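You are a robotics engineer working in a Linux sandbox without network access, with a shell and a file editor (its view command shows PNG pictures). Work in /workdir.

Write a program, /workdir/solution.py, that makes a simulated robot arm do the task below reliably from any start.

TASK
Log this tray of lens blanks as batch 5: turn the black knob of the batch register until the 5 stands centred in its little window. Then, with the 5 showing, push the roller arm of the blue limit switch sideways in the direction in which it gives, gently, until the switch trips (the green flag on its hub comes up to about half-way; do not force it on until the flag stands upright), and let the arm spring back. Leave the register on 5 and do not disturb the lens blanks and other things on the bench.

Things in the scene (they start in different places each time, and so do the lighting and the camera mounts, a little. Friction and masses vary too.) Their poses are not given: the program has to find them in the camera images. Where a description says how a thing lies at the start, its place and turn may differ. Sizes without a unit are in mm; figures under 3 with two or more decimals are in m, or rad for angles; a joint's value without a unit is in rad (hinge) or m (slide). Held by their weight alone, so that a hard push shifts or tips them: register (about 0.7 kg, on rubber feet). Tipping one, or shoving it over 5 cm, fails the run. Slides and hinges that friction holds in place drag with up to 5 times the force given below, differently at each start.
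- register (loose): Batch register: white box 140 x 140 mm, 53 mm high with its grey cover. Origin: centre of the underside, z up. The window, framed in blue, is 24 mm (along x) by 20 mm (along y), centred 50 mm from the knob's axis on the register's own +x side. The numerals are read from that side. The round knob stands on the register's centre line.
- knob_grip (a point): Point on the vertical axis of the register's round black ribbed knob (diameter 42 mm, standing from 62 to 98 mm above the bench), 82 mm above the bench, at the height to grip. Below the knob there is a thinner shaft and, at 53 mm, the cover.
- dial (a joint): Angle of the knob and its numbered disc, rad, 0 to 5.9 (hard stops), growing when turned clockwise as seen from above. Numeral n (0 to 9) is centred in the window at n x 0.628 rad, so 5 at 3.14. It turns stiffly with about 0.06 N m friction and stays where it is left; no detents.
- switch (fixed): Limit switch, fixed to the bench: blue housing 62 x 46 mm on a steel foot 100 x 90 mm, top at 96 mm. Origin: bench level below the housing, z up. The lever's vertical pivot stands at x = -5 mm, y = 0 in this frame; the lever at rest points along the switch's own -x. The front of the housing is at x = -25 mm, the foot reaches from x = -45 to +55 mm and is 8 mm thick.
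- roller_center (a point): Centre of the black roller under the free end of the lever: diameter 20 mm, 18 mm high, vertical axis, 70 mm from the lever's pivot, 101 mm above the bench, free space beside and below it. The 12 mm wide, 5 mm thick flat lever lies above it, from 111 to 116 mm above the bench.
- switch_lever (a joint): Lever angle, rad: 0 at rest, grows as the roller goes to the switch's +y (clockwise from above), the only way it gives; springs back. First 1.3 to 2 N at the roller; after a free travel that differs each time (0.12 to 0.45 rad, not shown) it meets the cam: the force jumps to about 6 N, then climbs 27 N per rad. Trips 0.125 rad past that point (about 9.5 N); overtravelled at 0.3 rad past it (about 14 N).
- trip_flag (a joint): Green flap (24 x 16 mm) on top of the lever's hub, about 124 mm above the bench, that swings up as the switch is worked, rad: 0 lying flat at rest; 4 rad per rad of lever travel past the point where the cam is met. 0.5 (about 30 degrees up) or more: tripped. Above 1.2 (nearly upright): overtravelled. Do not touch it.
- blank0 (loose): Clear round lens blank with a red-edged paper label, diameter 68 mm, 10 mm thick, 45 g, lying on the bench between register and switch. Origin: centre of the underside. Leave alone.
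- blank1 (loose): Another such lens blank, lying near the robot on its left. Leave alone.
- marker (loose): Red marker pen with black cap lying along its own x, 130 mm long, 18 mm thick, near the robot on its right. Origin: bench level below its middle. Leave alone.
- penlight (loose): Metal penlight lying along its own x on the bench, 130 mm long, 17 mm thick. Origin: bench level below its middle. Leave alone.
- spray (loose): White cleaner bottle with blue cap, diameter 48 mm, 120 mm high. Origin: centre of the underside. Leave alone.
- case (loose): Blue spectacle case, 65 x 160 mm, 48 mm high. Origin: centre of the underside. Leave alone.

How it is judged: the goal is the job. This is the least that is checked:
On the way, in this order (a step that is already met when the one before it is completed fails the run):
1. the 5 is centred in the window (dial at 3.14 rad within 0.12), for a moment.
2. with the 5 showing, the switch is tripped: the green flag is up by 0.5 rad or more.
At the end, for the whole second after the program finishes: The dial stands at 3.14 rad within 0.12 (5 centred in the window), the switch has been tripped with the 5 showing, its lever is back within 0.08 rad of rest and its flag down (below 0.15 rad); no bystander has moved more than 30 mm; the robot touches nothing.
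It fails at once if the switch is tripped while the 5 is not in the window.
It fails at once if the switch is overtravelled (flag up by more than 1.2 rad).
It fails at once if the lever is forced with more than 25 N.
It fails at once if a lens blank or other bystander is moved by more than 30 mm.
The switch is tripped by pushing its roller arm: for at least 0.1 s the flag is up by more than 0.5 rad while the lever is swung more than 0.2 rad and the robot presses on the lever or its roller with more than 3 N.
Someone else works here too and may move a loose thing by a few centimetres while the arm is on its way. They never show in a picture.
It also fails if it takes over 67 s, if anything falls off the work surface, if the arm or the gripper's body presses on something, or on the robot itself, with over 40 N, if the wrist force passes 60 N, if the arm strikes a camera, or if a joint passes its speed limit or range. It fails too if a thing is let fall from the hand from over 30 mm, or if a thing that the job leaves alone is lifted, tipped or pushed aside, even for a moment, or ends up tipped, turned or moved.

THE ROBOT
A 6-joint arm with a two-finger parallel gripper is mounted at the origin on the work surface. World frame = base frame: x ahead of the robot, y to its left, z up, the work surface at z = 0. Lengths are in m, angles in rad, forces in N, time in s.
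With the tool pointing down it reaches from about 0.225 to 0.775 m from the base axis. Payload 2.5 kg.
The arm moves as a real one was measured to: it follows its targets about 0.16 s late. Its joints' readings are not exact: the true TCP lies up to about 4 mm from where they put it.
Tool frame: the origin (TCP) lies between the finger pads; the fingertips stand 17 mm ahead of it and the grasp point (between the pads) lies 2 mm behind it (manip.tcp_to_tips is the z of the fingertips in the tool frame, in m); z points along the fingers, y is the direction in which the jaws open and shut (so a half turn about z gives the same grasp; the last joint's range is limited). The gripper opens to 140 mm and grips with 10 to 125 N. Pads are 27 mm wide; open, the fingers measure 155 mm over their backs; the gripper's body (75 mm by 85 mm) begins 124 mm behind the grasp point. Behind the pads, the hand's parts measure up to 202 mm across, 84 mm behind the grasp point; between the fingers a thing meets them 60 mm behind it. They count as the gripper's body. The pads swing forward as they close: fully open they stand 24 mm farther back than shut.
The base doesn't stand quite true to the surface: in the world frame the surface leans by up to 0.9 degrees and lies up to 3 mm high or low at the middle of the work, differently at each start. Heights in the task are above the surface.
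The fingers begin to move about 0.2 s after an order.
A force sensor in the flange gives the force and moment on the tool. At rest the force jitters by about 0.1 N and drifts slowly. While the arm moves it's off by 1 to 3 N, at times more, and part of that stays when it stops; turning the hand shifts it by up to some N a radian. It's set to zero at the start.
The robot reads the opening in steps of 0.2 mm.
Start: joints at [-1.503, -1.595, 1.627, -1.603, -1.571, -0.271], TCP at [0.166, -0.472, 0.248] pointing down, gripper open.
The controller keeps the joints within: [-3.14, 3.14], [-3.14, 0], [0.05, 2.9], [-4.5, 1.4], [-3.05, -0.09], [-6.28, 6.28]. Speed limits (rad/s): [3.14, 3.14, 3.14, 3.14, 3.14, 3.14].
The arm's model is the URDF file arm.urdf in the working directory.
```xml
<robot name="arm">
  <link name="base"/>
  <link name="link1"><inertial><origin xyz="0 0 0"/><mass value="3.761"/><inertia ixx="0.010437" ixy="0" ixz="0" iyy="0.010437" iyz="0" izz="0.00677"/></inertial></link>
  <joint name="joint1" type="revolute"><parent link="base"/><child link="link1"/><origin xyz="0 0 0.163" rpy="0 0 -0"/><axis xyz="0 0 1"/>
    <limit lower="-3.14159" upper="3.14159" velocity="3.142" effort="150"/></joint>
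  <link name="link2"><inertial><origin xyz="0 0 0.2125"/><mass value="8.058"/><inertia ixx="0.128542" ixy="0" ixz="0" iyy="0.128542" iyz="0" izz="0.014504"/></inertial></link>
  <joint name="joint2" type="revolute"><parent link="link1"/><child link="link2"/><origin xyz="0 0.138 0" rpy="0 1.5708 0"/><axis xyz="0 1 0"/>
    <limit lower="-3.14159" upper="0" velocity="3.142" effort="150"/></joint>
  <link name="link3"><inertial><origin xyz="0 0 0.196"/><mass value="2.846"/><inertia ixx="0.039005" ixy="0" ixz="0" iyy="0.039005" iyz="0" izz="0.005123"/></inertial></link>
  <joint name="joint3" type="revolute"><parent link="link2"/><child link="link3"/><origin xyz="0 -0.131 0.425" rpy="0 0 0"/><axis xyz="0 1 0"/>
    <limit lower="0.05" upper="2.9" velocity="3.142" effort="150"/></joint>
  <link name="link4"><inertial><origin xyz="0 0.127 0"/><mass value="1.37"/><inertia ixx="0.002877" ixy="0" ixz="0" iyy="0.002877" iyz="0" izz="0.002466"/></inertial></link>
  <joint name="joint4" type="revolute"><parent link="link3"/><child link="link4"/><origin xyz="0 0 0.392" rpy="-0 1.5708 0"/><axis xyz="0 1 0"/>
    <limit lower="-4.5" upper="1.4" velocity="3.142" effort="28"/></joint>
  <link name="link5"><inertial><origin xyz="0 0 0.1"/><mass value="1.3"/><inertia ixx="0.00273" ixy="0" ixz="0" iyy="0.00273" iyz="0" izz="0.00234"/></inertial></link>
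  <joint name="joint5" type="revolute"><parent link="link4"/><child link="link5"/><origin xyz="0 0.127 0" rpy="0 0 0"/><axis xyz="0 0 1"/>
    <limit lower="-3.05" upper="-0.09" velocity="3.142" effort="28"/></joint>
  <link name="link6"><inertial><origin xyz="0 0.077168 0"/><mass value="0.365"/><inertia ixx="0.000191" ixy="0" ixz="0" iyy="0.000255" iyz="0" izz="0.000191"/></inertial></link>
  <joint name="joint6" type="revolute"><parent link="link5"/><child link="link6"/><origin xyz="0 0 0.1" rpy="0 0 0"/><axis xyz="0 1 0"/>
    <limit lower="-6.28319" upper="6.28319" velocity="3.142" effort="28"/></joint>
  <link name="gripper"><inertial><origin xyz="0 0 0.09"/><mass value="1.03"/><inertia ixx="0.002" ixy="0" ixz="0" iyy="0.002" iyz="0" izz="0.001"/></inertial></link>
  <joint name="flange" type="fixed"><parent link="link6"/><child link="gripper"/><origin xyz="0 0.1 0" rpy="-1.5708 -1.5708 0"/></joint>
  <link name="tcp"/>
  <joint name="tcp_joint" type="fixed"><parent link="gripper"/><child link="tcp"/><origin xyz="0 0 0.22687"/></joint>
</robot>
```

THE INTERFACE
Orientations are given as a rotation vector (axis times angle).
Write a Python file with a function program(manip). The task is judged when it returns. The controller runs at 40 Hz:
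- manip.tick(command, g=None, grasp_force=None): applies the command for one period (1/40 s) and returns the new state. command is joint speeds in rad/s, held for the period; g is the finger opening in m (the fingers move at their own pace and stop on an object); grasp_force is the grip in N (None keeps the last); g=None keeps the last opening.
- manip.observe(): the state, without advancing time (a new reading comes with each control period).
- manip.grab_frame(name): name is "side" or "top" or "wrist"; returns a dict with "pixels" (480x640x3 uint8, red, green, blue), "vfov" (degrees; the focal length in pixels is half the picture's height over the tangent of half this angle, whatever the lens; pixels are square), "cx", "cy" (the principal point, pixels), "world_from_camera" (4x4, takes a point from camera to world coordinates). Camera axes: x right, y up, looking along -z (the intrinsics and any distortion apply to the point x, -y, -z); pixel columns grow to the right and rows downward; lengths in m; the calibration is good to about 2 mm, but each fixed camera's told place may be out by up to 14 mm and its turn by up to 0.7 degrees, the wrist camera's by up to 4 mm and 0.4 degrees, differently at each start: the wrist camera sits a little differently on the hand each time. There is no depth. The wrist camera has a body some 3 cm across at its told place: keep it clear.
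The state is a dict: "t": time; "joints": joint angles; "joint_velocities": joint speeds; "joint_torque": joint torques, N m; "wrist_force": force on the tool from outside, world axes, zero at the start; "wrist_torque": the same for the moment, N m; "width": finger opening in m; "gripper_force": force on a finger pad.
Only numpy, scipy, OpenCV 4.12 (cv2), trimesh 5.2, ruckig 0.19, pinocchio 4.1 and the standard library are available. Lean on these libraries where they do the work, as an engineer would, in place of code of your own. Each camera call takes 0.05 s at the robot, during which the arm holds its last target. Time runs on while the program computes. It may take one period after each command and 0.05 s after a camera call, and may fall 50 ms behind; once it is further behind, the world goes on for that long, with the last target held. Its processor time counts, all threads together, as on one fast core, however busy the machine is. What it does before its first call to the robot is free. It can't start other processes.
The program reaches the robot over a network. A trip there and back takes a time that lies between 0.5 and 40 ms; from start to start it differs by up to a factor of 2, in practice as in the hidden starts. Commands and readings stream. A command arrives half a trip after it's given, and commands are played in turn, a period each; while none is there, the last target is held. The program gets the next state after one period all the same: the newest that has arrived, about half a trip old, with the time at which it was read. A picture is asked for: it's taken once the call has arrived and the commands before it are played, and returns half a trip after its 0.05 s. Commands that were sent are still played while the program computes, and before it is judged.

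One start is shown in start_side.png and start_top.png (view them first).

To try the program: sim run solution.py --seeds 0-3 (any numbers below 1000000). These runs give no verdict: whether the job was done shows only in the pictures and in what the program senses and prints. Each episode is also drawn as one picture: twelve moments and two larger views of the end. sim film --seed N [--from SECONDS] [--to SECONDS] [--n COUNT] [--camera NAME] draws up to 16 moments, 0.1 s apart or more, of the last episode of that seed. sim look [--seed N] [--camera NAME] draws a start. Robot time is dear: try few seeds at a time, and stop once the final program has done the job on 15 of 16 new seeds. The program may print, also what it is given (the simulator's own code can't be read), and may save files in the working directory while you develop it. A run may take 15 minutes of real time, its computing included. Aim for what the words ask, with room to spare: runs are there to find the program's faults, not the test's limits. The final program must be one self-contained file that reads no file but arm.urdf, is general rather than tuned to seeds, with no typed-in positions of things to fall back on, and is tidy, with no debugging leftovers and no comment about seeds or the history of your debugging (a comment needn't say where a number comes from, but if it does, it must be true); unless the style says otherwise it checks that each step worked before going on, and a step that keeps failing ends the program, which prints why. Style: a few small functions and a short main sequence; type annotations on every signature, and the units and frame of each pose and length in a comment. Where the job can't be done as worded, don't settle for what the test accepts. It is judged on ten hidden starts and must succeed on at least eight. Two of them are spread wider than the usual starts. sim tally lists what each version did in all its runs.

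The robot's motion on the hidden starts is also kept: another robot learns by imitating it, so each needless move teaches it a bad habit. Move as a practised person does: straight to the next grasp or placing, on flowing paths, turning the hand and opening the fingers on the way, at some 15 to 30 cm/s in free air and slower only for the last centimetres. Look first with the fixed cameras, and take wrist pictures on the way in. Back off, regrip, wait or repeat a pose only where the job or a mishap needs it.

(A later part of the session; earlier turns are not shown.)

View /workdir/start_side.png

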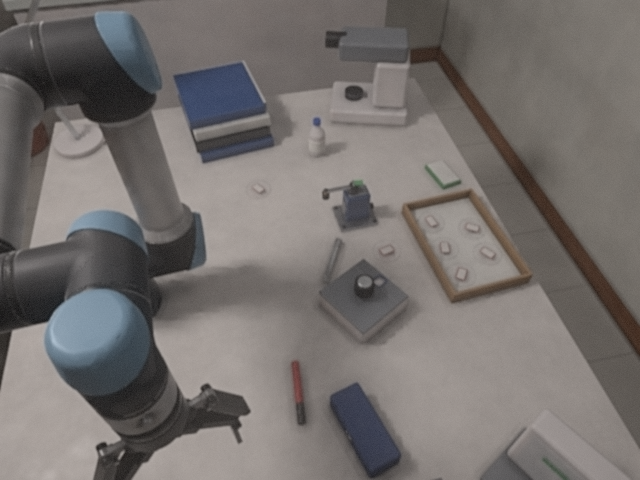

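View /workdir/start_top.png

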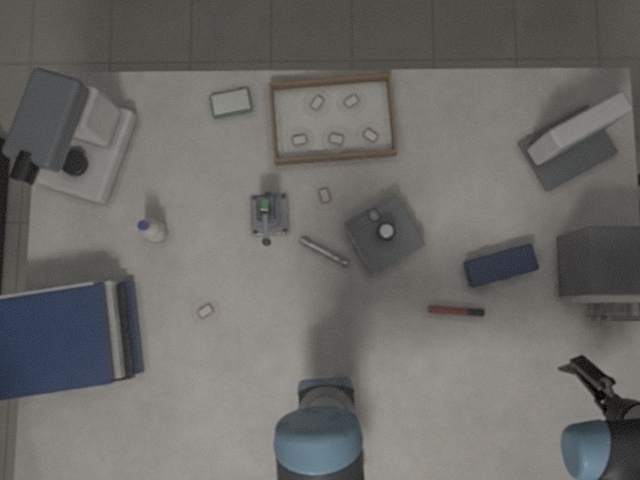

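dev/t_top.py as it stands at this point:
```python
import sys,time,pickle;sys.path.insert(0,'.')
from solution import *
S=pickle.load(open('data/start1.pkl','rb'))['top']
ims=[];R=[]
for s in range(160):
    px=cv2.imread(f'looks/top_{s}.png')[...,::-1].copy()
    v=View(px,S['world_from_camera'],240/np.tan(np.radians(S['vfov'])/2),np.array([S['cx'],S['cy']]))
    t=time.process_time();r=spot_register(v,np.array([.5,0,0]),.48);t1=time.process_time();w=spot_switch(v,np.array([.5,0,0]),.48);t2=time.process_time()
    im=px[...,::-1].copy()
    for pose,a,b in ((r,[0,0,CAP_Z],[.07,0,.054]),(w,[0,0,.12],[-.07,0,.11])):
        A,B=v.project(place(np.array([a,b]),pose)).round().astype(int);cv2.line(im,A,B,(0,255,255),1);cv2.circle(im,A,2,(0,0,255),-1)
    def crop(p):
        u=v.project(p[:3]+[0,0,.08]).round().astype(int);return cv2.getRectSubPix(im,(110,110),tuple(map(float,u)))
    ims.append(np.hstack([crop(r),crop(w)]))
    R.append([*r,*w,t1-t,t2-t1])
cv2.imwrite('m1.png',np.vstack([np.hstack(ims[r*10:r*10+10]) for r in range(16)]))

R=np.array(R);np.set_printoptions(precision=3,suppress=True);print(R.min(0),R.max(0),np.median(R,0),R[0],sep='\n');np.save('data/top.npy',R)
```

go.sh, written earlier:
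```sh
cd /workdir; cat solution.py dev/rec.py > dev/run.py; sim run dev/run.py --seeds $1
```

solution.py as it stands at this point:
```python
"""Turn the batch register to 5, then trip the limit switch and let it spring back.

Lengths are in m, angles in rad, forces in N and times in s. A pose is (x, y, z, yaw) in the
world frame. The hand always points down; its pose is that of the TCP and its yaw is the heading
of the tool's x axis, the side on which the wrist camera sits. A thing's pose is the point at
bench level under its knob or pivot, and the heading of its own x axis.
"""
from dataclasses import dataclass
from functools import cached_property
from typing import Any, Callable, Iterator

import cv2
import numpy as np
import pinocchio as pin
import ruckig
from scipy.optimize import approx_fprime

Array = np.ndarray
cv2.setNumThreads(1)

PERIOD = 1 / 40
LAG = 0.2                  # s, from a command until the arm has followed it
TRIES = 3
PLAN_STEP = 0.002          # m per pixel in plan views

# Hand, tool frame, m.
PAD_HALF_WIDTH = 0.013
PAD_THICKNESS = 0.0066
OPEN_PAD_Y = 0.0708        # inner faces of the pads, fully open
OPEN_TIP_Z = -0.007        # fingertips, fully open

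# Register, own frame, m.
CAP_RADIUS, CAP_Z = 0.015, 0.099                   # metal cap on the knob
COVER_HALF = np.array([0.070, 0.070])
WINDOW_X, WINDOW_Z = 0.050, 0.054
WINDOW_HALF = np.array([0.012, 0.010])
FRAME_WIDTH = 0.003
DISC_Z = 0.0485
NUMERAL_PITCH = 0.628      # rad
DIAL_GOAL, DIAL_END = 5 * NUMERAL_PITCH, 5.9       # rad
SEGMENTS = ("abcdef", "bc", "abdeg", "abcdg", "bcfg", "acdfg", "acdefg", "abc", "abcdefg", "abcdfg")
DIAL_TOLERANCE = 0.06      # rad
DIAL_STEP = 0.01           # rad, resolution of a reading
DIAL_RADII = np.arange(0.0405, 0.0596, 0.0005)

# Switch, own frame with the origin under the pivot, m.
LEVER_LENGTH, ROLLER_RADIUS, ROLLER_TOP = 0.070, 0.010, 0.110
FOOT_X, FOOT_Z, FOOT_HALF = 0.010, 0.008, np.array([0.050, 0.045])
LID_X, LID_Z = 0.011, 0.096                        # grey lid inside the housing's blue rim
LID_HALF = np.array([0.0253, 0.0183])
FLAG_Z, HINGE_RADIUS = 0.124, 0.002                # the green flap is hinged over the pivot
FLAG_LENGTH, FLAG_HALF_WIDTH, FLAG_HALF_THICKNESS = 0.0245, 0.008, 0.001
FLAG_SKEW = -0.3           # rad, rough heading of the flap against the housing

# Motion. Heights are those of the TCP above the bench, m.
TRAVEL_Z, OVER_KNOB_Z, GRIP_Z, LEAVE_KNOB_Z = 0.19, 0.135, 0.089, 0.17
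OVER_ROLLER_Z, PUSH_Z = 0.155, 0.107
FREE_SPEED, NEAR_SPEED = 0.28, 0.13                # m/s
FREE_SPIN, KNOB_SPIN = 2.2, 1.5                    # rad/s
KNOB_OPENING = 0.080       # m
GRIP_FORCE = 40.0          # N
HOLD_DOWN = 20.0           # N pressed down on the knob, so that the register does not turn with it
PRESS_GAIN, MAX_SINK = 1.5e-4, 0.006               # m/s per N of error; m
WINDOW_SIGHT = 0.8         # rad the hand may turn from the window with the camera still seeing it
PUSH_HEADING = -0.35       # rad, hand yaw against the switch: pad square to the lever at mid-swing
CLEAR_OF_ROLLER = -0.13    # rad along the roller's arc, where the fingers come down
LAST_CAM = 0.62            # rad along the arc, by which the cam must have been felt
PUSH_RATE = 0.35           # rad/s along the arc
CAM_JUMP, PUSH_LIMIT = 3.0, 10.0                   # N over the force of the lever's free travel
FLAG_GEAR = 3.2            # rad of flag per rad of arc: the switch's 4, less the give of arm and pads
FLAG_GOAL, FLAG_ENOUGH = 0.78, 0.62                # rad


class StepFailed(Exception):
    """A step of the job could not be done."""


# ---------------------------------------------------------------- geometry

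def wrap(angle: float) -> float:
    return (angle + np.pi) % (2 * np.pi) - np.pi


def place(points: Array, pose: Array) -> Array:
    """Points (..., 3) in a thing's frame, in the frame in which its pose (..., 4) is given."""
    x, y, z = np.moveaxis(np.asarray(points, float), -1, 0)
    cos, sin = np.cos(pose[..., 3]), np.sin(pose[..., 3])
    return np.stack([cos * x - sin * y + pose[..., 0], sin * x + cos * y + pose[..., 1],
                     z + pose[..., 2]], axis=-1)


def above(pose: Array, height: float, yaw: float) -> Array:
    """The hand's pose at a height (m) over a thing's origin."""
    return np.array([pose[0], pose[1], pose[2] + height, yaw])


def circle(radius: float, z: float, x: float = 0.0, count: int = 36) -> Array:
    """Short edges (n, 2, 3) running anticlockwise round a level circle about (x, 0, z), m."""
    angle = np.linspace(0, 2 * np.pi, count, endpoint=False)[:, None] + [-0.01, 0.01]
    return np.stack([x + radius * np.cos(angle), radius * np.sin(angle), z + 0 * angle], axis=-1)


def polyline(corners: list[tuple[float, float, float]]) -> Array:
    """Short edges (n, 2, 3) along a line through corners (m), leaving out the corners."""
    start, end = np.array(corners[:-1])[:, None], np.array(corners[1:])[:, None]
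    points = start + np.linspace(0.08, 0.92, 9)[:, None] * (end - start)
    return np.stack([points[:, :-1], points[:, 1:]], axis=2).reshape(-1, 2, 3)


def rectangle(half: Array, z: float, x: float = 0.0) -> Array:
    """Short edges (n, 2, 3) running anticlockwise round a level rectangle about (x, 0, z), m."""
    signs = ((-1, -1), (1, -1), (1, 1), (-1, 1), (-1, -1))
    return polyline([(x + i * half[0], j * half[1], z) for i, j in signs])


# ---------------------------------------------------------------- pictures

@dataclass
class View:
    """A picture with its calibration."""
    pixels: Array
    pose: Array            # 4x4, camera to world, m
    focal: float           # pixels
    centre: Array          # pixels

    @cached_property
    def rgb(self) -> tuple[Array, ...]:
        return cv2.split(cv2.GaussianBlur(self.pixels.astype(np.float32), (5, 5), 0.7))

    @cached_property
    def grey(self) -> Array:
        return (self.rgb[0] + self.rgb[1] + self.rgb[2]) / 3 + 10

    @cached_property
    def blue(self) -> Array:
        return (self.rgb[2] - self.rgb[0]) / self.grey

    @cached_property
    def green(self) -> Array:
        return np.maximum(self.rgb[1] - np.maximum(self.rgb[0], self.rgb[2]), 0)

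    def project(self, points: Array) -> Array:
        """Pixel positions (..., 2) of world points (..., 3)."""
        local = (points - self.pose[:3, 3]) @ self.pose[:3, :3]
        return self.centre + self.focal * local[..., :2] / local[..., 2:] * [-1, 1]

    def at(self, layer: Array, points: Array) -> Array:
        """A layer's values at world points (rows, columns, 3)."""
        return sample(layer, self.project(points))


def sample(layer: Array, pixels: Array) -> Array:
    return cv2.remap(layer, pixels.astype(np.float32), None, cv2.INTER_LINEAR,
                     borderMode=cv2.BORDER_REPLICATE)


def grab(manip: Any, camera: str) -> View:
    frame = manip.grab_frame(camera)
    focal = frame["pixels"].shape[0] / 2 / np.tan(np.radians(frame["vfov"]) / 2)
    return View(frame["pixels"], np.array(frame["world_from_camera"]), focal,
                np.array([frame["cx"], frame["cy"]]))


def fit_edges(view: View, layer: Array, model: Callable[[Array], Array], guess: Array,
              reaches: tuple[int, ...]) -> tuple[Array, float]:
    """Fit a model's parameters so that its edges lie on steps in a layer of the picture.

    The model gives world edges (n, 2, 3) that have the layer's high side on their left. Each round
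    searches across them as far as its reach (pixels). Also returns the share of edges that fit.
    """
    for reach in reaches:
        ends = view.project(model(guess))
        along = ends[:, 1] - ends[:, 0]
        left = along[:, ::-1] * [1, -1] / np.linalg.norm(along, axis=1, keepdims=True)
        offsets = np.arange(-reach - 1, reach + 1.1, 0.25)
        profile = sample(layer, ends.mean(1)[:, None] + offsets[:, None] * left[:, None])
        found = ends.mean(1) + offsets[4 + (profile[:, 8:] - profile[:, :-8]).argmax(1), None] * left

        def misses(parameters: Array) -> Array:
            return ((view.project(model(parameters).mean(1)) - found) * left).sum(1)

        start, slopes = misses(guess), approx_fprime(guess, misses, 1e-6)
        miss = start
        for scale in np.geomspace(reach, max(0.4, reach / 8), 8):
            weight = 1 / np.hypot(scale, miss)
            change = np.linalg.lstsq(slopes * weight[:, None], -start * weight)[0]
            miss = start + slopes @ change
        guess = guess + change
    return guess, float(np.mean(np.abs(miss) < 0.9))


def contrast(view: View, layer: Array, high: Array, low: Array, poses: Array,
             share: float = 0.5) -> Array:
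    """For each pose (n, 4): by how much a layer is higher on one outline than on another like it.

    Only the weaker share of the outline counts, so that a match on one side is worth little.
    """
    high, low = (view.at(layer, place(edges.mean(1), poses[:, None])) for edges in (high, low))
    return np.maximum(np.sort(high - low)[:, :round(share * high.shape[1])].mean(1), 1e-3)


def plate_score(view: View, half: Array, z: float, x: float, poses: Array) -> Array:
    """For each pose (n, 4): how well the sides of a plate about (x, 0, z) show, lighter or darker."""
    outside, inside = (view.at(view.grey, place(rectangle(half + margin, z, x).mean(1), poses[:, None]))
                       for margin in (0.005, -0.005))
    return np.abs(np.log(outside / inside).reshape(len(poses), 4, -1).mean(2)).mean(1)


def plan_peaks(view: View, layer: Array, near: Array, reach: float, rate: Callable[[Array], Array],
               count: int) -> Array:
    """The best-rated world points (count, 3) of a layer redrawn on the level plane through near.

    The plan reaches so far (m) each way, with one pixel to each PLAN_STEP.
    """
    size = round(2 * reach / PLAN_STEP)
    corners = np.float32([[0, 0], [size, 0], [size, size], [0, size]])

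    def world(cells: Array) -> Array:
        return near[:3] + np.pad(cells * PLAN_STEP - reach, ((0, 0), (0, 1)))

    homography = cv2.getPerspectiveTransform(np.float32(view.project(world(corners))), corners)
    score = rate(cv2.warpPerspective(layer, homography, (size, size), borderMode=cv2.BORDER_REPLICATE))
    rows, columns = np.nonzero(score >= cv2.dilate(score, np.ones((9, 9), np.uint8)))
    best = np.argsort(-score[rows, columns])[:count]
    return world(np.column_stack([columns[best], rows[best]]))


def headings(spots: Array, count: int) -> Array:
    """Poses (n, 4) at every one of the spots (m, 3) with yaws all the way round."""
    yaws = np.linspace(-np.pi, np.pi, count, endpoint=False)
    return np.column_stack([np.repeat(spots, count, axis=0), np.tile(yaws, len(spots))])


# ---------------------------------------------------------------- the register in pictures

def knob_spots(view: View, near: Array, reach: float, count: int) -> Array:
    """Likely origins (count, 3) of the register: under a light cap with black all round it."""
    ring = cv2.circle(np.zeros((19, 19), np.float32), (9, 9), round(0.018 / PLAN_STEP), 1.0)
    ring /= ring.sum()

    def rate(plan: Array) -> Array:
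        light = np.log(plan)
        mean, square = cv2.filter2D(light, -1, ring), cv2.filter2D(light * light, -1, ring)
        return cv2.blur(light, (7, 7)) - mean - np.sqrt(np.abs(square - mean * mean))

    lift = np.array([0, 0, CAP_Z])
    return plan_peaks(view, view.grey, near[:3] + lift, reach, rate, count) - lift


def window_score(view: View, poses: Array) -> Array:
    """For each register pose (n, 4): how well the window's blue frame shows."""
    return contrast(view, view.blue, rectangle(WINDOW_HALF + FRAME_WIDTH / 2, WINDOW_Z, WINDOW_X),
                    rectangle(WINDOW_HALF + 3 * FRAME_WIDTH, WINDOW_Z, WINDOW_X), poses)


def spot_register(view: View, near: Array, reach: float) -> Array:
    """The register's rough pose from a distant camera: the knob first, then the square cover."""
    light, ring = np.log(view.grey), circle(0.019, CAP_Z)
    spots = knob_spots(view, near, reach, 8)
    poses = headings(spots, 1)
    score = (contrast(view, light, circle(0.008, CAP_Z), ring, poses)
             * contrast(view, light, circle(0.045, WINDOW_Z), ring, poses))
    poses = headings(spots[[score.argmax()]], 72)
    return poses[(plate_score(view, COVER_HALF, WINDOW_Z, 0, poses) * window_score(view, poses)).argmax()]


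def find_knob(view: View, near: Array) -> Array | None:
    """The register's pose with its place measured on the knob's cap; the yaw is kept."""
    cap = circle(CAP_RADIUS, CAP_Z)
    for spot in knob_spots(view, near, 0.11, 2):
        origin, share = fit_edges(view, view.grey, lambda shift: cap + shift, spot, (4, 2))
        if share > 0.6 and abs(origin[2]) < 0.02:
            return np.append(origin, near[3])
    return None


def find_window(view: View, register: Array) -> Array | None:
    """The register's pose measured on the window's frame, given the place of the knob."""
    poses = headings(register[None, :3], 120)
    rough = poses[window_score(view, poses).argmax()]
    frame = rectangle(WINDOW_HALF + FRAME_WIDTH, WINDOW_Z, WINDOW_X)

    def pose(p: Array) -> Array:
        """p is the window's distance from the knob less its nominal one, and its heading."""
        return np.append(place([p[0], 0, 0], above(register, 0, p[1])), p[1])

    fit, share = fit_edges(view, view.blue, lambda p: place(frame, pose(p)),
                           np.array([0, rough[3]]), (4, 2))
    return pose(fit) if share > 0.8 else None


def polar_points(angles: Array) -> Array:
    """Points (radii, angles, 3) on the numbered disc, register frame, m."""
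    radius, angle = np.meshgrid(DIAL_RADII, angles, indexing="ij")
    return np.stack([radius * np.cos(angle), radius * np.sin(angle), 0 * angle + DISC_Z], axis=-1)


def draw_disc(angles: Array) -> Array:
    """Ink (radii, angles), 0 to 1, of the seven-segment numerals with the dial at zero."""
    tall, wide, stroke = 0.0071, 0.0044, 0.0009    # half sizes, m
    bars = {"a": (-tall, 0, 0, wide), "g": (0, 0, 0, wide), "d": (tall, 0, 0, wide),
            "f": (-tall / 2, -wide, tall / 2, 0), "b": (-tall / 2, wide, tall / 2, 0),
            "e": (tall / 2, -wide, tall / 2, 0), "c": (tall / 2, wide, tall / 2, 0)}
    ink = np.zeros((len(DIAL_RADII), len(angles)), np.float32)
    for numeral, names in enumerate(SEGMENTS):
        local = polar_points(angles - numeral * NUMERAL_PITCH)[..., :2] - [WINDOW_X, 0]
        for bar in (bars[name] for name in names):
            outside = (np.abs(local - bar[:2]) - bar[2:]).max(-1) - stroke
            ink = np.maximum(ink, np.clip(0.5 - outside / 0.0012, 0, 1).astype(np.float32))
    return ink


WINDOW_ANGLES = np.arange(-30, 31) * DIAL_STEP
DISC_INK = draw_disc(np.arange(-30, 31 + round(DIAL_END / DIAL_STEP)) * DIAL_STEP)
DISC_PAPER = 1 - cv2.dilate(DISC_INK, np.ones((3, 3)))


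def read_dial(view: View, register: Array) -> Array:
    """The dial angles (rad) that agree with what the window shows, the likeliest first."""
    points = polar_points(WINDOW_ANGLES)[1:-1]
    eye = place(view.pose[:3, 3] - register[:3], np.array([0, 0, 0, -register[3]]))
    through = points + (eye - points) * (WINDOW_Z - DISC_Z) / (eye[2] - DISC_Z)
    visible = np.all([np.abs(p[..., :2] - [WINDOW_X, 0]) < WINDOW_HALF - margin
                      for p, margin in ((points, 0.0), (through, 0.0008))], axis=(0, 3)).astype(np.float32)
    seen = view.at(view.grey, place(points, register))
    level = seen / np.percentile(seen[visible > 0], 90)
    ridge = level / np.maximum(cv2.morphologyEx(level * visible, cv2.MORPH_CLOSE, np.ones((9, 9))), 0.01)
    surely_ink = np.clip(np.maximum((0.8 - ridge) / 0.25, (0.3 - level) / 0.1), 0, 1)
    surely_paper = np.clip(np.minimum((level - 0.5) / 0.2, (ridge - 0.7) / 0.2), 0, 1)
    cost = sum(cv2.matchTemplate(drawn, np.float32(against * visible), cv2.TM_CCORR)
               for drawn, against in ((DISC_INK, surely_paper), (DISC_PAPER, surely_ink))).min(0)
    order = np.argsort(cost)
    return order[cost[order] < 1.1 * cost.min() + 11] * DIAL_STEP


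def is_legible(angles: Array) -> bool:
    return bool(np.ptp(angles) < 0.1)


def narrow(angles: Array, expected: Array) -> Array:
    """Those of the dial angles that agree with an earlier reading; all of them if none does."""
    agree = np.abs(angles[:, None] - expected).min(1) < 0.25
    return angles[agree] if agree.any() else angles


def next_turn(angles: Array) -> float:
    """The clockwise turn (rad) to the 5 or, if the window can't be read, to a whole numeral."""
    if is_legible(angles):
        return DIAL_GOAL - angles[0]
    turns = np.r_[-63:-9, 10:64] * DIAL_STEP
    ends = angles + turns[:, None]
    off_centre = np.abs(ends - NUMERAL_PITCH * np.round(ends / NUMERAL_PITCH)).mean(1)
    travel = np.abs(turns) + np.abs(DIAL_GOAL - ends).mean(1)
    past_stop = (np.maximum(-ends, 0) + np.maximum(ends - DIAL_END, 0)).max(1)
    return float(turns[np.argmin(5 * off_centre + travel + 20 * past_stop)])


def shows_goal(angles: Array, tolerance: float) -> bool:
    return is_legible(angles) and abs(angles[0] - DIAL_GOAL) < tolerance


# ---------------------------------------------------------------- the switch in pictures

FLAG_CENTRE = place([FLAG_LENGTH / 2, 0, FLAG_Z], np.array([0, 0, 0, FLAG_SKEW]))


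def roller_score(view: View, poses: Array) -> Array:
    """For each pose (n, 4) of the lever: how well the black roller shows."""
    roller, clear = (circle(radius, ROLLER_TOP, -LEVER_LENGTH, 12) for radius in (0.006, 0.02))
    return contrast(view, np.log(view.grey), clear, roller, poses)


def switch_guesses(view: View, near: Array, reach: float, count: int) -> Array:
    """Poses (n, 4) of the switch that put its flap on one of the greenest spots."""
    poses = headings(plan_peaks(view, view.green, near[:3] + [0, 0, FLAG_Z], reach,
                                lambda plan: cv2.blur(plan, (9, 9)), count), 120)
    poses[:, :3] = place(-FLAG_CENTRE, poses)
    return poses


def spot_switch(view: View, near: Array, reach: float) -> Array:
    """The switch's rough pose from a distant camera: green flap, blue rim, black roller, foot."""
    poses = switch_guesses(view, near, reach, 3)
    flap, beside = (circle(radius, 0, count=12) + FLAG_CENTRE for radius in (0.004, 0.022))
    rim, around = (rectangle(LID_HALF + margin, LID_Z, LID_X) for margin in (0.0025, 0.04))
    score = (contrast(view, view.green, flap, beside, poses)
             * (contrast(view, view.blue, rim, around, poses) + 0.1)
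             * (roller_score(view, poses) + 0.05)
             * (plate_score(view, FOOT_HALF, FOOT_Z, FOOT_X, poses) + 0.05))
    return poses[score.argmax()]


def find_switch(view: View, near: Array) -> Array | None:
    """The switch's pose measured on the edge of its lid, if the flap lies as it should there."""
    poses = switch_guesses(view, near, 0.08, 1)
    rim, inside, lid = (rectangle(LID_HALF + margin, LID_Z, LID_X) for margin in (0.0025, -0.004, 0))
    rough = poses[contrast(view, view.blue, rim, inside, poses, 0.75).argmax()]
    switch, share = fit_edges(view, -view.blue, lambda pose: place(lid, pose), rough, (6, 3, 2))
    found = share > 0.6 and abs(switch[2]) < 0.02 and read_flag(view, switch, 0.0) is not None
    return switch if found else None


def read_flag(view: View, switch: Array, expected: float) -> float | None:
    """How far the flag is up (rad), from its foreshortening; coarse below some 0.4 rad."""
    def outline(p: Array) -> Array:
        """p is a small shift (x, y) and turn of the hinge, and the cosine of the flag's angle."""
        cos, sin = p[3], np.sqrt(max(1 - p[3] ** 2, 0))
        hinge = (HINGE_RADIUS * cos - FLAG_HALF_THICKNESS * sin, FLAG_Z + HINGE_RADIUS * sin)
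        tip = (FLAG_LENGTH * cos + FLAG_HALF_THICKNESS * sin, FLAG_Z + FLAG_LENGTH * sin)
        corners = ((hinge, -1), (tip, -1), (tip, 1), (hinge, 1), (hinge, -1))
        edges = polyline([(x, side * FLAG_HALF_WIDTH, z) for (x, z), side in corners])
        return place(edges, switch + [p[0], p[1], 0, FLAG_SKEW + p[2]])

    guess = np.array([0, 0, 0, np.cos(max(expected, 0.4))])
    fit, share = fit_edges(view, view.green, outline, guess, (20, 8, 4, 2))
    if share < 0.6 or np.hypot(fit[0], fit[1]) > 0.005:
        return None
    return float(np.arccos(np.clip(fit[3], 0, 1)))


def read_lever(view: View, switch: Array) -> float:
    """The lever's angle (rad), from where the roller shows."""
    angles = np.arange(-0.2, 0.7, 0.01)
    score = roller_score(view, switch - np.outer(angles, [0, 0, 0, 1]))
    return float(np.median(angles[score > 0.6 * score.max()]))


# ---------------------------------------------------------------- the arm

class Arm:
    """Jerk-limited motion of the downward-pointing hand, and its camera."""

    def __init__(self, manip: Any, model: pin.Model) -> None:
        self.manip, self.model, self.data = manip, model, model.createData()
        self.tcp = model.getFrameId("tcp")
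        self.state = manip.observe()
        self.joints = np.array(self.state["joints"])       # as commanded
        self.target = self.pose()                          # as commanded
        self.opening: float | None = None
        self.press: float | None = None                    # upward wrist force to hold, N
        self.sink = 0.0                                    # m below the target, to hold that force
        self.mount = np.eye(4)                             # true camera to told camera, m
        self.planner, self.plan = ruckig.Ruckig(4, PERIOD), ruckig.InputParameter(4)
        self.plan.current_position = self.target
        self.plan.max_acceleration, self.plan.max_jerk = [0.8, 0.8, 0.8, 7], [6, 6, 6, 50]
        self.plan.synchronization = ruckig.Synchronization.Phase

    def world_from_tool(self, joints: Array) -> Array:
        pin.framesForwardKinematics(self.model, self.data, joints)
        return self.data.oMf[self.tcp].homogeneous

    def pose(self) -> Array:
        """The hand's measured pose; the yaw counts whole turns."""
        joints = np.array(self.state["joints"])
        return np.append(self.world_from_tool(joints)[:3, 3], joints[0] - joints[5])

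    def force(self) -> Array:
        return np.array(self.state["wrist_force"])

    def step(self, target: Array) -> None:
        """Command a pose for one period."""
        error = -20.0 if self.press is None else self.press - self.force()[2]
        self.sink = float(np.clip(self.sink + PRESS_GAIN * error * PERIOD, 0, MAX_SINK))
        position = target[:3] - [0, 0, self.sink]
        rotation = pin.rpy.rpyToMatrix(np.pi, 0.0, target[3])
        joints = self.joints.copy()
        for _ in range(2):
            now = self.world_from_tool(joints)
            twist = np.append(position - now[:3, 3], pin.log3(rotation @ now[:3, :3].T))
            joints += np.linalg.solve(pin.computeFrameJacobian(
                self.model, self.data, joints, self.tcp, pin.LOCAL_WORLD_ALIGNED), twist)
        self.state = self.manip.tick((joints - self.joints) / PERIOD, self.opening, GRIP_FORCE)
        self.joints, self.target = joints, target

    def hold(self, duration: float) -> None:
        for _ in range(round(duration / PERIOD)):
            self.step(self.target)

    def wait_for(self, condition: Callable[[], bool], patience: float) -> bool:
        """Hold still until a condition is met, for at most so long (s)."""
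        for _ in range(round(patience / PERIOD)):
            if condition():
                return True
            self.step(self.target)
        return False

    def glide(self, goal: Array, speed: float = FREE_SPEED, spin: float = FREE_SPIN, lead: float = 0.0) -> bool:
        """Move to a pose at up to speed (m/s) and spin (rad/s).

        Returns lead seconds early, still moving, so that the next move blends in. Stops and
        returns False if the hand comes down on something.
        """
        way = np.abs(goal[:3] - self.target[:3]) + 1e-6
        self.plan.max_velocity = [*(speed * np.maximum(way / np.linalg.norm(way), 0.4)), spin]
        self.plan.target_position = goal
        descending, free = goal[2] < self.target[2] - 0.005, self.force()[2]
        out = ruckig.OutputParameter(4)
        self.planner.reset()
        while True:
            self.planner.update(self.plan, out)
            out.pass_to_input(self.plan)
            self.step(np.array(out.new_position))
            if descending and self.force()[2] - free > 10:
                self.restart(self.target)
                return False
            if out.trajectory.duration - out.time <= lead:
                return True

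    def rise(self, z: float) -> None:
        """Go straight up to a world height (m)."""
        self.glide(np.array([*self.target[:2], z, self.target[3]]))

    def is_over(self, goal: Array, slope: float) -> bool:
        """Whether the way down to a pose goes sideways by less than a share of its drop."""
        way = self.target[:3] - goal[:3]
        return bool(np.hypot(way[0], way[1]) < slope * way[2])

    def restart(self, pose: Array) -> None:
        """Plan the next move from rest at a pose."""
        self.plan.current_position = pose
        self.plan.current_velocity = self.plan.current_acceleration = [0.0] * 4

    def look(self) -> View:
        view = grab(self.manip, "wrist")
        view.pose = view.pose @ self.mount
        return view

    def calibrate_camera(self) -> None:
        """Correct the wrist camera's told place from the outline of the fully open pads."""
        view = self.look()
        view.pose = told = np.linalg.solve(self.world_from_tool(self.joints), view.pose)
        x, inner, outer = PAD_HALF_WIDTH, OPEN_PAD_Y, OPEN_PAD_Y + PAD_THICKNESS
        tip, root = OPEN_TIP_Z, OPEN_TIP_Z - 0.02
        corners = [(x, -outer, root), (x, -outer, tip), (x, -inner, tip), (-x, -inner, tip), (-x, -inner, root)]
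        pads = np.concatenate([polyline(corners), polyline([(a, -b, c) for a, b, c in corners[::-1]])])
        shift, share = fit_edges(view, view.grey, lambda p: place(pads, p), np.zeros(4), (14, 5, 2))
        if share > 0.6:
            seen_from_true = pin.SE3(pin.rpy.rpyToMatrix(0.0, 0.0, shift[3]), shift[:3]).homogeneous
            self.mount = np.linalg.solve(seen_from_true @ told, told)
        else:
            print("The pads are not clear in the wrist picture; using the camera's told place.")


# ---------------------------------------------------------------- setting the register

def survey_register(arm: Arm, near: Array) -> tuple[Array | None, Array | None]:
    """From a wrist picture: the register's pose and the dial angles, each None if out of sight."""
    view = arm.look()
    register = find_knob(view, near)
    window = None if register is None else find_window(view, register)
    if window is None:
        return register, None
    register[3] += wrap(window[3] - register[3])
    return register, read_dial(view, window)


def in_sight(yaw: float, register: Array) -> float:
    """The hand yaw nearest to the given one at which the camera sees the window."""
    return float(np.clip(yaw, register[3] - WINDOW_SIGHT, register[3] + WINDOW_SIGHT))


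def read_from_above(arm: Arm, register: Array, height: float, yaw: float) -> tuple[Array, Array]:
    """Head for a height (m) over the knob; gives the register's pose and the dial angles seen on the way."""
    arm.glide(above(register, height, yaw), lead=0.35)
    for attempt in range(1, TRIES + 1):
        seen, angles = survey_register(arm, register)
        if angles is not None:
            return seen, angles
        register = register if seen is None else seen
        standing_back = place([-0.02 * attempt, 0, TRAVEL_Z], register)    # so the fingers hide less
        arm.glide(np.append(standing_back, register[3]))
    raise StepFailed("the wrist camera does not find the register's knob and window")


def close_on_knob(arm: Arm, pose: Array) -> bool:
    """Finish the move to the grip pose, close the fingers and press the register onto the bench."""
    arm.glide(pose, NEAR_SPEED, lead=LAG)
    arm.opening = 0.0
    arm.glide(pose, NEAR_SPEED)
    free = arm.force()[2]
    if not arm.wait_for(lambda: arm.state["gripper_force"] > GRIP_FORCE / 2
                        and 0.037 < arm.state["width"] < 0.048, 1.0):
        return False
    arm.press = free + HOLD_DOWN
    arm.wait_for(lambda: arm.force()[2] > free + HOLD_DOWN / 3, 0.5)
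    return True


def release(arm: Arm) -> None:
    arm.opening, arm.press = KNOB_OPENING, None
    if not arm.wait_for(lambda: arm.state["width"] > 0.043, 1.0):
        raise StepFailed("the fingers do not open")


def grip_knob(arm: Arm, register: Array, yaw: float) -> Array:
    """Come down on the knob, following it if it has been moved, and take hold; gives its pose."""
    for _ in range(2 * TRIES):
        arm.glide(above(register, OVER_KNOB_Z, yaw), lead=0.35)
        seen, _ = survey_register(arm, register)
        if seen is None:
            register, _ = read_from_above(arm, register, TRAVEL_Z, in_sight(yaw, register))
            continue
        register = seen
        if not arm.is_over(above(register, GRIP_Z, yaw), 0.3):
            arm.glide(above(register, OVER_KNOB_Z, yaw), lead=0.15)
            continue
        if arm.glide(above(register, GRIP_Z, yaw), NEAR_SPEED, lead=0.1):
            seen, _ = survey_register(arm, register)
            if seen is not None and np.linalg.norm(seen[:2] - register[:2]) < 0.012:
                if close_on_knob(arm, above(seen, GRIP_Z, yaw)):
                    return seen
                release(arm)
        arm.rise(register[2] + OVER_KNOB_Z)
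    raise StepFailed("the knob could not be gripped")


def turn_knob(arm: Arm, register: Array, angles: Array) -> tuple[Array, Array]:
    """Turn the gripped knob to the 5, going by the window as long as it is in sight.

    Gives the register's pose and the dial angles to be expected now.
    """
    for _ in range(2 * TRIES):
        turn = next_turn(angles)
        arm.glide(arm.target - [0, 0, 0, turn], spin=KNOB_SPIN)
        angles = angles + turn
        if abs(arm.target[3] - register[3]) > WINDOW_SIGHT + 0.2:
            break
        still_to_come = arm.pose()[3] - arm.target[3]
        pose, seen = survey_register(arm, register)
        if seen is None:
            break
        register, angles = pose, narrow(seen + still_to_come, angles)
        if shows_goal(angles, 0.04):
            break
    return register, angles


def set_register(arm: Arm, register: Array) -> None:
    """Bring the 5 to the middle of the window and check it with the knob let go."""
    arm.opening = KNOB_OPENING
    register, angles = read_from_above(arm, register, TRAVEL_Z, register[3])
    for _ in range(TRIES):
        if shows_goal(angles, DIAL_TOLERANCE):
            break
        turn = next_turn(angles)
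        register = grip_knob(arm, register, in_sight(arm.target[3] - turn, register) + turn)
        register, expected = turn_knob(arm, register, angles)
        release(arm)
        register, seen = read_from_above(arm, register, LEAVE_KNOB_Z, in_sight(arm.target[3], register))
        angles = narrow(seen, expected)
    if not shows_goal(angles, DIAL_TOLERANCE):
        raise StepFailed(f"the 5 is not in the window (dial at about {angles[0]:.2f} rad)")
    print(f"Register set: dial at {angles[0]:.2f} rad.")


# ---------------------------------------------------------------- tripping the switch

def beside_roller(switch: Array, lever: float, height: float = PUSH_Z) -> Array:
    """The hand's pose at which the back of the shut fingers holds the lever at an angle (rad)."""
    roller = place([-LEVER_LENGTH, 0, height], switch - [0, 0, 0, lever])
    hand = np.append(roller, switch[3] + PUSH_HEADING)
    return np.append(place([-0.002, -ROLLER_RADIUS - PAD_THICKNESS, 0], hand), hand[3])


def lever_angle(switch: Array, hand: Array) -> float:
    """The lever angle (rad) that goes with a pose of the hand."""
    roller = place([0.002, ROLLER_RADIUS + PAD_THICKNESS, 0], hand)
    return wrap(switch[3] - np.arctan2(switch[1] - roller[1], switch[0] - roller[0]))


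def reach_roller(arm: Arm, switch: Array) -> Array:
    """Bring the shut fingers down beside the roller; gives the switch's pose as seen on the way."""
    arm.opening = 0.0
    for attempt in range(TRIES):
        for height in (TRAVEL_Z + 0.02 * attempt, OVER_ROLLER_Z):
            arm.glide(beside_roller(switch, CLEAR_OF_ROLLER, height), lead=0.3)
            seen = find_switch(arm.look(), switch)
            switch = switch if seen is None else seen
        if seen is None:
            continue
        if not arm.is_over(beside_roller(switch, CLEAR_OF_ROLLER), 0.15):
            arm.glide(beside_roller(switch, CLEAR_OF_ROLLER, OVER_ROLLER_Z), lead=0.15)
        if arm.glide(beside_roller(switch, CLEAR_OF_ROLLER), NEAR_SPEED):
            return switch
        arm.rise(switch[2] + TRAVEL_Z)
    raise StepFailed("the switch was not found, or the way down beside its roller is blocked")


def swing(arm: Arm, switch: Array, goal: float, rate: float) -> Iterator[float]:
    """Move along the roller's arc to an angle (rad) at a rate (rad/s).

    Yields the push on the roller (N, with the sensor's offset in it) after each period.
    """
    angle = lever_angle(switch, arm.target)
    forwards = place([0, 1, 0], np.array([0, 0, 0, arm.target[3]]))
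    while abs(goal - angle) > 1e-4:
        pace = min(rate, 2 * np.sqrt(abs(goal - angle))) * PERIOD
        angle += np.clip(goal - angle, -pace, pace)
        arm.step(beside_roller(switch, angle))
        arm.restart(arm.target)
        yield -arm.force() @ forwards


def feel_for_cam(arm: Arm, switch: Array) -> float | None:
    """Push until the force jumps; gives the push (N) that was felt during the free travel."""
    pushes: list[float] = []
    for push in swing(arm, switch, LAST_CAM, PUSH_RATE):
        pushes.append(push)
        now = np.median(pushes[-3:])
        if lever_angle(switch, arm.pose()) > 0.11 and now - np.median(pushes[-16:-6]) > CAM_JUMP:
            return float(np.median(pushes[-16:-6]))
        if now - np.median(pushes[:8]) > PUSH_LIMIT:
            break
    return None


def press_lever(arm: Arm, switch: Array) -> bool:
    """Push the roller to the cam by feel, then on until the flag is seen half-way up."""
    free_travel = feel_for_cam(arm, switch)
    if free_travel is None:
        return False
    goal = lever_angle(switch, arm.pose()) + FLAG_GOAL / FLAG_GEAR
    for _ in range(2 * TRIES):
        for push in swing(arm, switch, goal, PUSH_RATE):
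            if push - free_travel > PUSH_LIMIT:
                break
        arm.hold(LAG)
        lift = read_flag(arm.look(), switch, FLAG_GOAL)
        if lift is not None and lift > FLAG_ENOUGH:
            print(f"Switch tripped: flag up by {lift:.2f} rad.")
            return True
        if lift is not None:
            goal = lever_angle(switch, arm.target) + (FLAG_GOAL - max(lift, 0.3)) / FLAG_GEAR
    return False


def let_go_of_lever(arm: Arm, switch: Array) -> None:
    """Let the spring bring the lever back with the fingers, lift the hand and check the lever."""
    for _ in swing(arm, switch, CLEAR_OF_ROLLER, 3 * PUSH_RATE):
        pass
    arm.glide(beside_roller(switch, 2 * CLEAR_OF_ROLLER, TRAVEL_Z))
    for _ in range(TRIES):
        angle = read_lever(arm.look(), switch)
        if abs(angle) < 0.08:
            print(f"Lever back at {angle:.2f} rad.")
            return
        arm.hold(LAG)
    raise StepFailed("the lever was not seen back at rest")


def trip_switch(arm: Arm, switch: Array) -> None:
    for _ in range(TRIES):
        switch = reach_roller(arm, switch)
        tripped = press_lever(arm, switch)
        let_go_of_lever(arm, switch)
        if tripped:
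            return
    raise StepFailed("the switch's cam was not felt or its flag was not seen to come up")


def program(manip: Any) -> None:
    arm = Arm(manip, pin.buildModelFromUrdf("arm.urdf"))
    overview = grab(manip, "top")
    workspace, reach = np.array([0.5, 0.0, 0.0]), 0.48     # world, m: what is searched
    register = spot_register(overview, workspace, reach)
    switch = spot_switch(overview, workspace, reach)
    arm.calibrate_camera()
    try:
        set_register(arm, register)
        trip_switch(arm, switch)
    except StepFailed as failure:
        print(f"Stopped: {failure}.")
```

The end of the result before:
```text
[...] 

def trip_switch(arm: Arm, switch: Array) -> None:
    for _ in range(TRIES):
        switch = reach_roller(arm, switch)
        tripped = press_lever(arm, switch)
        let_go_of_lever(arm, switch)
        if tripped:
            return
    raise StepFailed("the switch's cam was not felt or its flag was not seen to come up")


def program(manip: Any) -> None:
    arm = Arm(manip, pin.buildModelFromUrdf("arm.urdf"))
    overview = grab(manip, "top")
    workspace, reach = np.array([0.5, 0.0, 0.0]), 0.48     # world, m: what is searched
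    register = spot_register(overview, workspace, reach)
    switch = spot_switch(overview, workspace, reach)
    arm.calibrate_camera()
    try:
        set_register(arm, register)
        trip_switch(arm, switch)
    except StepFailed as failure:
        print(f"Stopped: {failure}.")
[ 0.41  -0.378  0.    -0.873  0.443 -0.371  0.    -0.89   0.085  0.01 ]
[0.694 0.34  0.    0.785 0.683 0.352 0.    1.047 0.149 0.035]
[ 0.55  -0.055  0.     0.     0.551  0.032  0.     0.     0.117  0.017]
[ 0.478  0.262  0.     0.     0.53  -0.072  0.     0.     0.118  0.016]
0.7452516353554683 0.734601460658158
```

```bash
cd /workdir; python - <<'E'
s=open('solution.py').read()
def rep(a,b):
    global s
    assert a in s,a
    s=s.replace(a,b)
rep('''    goal = lever_angle(switch, arm.pose()) + FLAG_GOAL / FLAG_GEAR
    for _ in range(2 * TRIES):
        for push in swing(arm, switch, goal, PUSH_RATE):''','''    cam = lever_angle(switch, arm.pose())
    goal = cam + FLAG_GOAL / FLAG_GEAR
    for _ in range(TRIES):
        for push in swing(arm, switch, min(goal, cam + FLAG_MOST / FLAG_GEAR), PUSH_RATE):''')
rep("FLAG_GOAL, FLAG_ENOUGH = 0.78, 0.62                # rad","FLAG_ENOUGH, FLAG_GOAL, FLAG_MOST = 0.6, 0.8, 1.0  # rad")
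rep("PUSH_LIMIT = 3.0, 10.0 ","PUSH_LIMIT = 3.0, 10.5 ")
rep("        error = -20.0 if self.press is None else","        error = -HOLD_DOWN if self.press is None else")
rep("self.force()[2] - free > 10:","self.force()[2] - free > BUMP_FORCE:")
rep("KNOB_OPENING = 0.080 ","BUMP_FORCE = 10.0          # N upwards that stops a descent\nKNOB_OPENING = 0.080 ")
rep("def wrap(angle: float) -> float:\n",'def wrap(angle: float) -> float:\n    """The same angle (rad) between -pi and pi."""\n')
rep("def sample(layer: Array, pixels: Array) -> Array:\n",'def sample(layer: Array, pixels: Array) -> Array:\n    """A layer\'s values at pixel positions (rows, columns, 2)."""\n')
rep("def is_legible(angles: Array) -> bool:\n",'def is_legible(angles: Array) -> bool:\n    """Whether the possible dial angles (rad) all mean the same numeral."""\n')
rep("def shows_goal(angles: Array, tolerance: float) -> bool:\n",'def shows_goal(angles: Array, tolerance: float) -> bool:\n    """Whether the 5 is surely centred within a tolerance (rad)."""\n')
rep("    def world_from_tool(self, joints: Array) -> Array:\n",'    def world_from_tool(self, joints: Array) -> Array:\n        """The 4x4 transform (m) for joint angles (rad)."""\n')
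rep("    def force(self) -> Array:\n",'    def force(self) -> Array:\n        """The force on the hand, world axes, N, with the sensor\'s offset in it."""\n')
rep("    def hold(self, duration: float) -> None:\n",'    def hold(self, duration: float) -> None:\n        """Keep the target for a while (s)."""\n')
rep("    def look(self) -> View:\n",'    def look(self) -> View:\n        """A wrist picture with the camera\'s corrected place."""\n')
rep("def release(arm: Arm) -> None:\n",'def release(arm: Arm) -> None:\n    """Stop pressing and wait until the fingers are off the knob."""\n')
rep("def trip_switch(arm: Arm, switch: Array) -> None:\n",'def trip_switch(arm: Arm, switch: Array) -> None:\n    """Trip the switch, given its rough pose, and leave its lever at rest."""\n')
rep("spin: float = FREE_SPIN, lead: float = 0.0) -> bool:","spin: float = FREE_SPIN,\n              lead: float = 0.0) -> bool:")
rep("        corners = [(x, -outer, root), (x, -outer, tip), (x, -inner, tip), (-x, -inner, tip), (-x, -inner, root)]","        corners = [(x, -outer, root), (x, -outer, tip), (x, -inner, tip), (-x, -inner, tip),\n                   (-x, -inner, root)]")
rep('''    """The dial angles (rad) that agree with what the window shows, the likeliest first."""''','''    """The dial angles (rad) that agree with what the window shows, the likeliest first.

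    What lies in the frame's shadow counts as neither ink nor paper, so a half-hidden numeral gives
    several angles rather than a wrong one.
    """''')
rep("        miss = start\n","        miss = start                                       # reweighted least squares, robust to strays\n")
rep("        self.opening: float | None = None\n","        self.opening: float | None = None                  # of the fingers, m\n")
rep("self.target = self.pose()                          # as commanded","self.target = self.pose()                          # the hand's pose as commanded")
rep("[0.8, 0.8, 0.8, 7], [6, 6, 6, 50]\n","[0.8, 0.8, 0.8, 7], [6, 6, 6, 50]    # m, rad, s\n")
rep("Lengths are in m, angles in rad, forces in N and times in s. A pose","""The top camera gives rough places; wrist pictures taken on the way in give exact ones and read the
window. The switch's cam is found by feel, and the flag is checked with the wrist camera.

Lengths are in m, angles in rad, forces in N and times in s. A pose""")
open('solution.py','w').write(s)
E
awk 'length>110{print FILENAME": "FNR}' solution.py; wc -l solution.py; python dev/t_top.py >/dev/null; python - <<'E'
import cv2,numpy as np
m=cv2.imread('/workdir/m1.png');ims=[m[r*110:r*110+110,c*220+110:c*220+220] for r in range(16) for c in range(10)]
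cv2.imwrite('/workdir/m1.png',np.vstack([np.hstack(ims[i:i+16]) for i in range(0,160,16)]))
E
bash dev/go.sh 200-203
```

View /workdir/m1.png

```text
793 solution.py
seed 200: ran (16.76 s, 0.12 s of it while the program computed)
  peaks (forces smoothed over 0.04 s; joint_speed as a share of its limit): {'wrist_N': 17.96, 'joint_speed': 0.69}
  printed:
    Register set: dial at 3.14 rad.
    Switch tripped: flag up by 0.68 rad.
    Lever back at 0.02 rad.
    KEY 308108
seed 201: ran (15.31 s, 0.12 s of it while the program computed)
  peaks (forces smoothed over 0.04 s; joint_speed as a share of its limit): {'wrist_N': 19.04, 'joint_speed': 0.47}
  printed:
    Register set: dial at 3.14 rad.
    Switch tripped: flag up by 0.69 rad.
    Lever back at 0.01 rad.
    KEY 313230
seed 202: ran (15.27 s, 0.17 s of it while the program computed)
  peaks (forces smoothed over 0.04 s; joint_speed as a share of its limit): {'wrist_N': 20.87, 'joint_speed': 0.47}
  printed:
    Register set: dial at 3.14 rad.
    Switch tripped: flag up by 0.72 rad.
    Lever back at 0.00 rad.
    KEY 324552
seed 203: ran (15.82 s, 0.14 s of it while the program computed)
  peaks (forces smoothed over 0.04 s; joint_speed as a share of its limit): {'wrist_N': 16.2, 'joint_speed': 0.47}
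  printed:
    Register set: dial at 3.16 rad.
    Switch tripped: flag up by 0.75 rad.
    Lever back at 0.03 rad.
    KEY 334152
seed 200 drawn, picture: /workdir/pics/film_15_200.png
seed 201 drawn, picture: /workdir/pics/film_15_201.png
seed 202 drawn, picture: /workdir/pics/film_15_202.png
seed 203 drawn, picture: /workdir/pics/film_15_203.png
4 run
```

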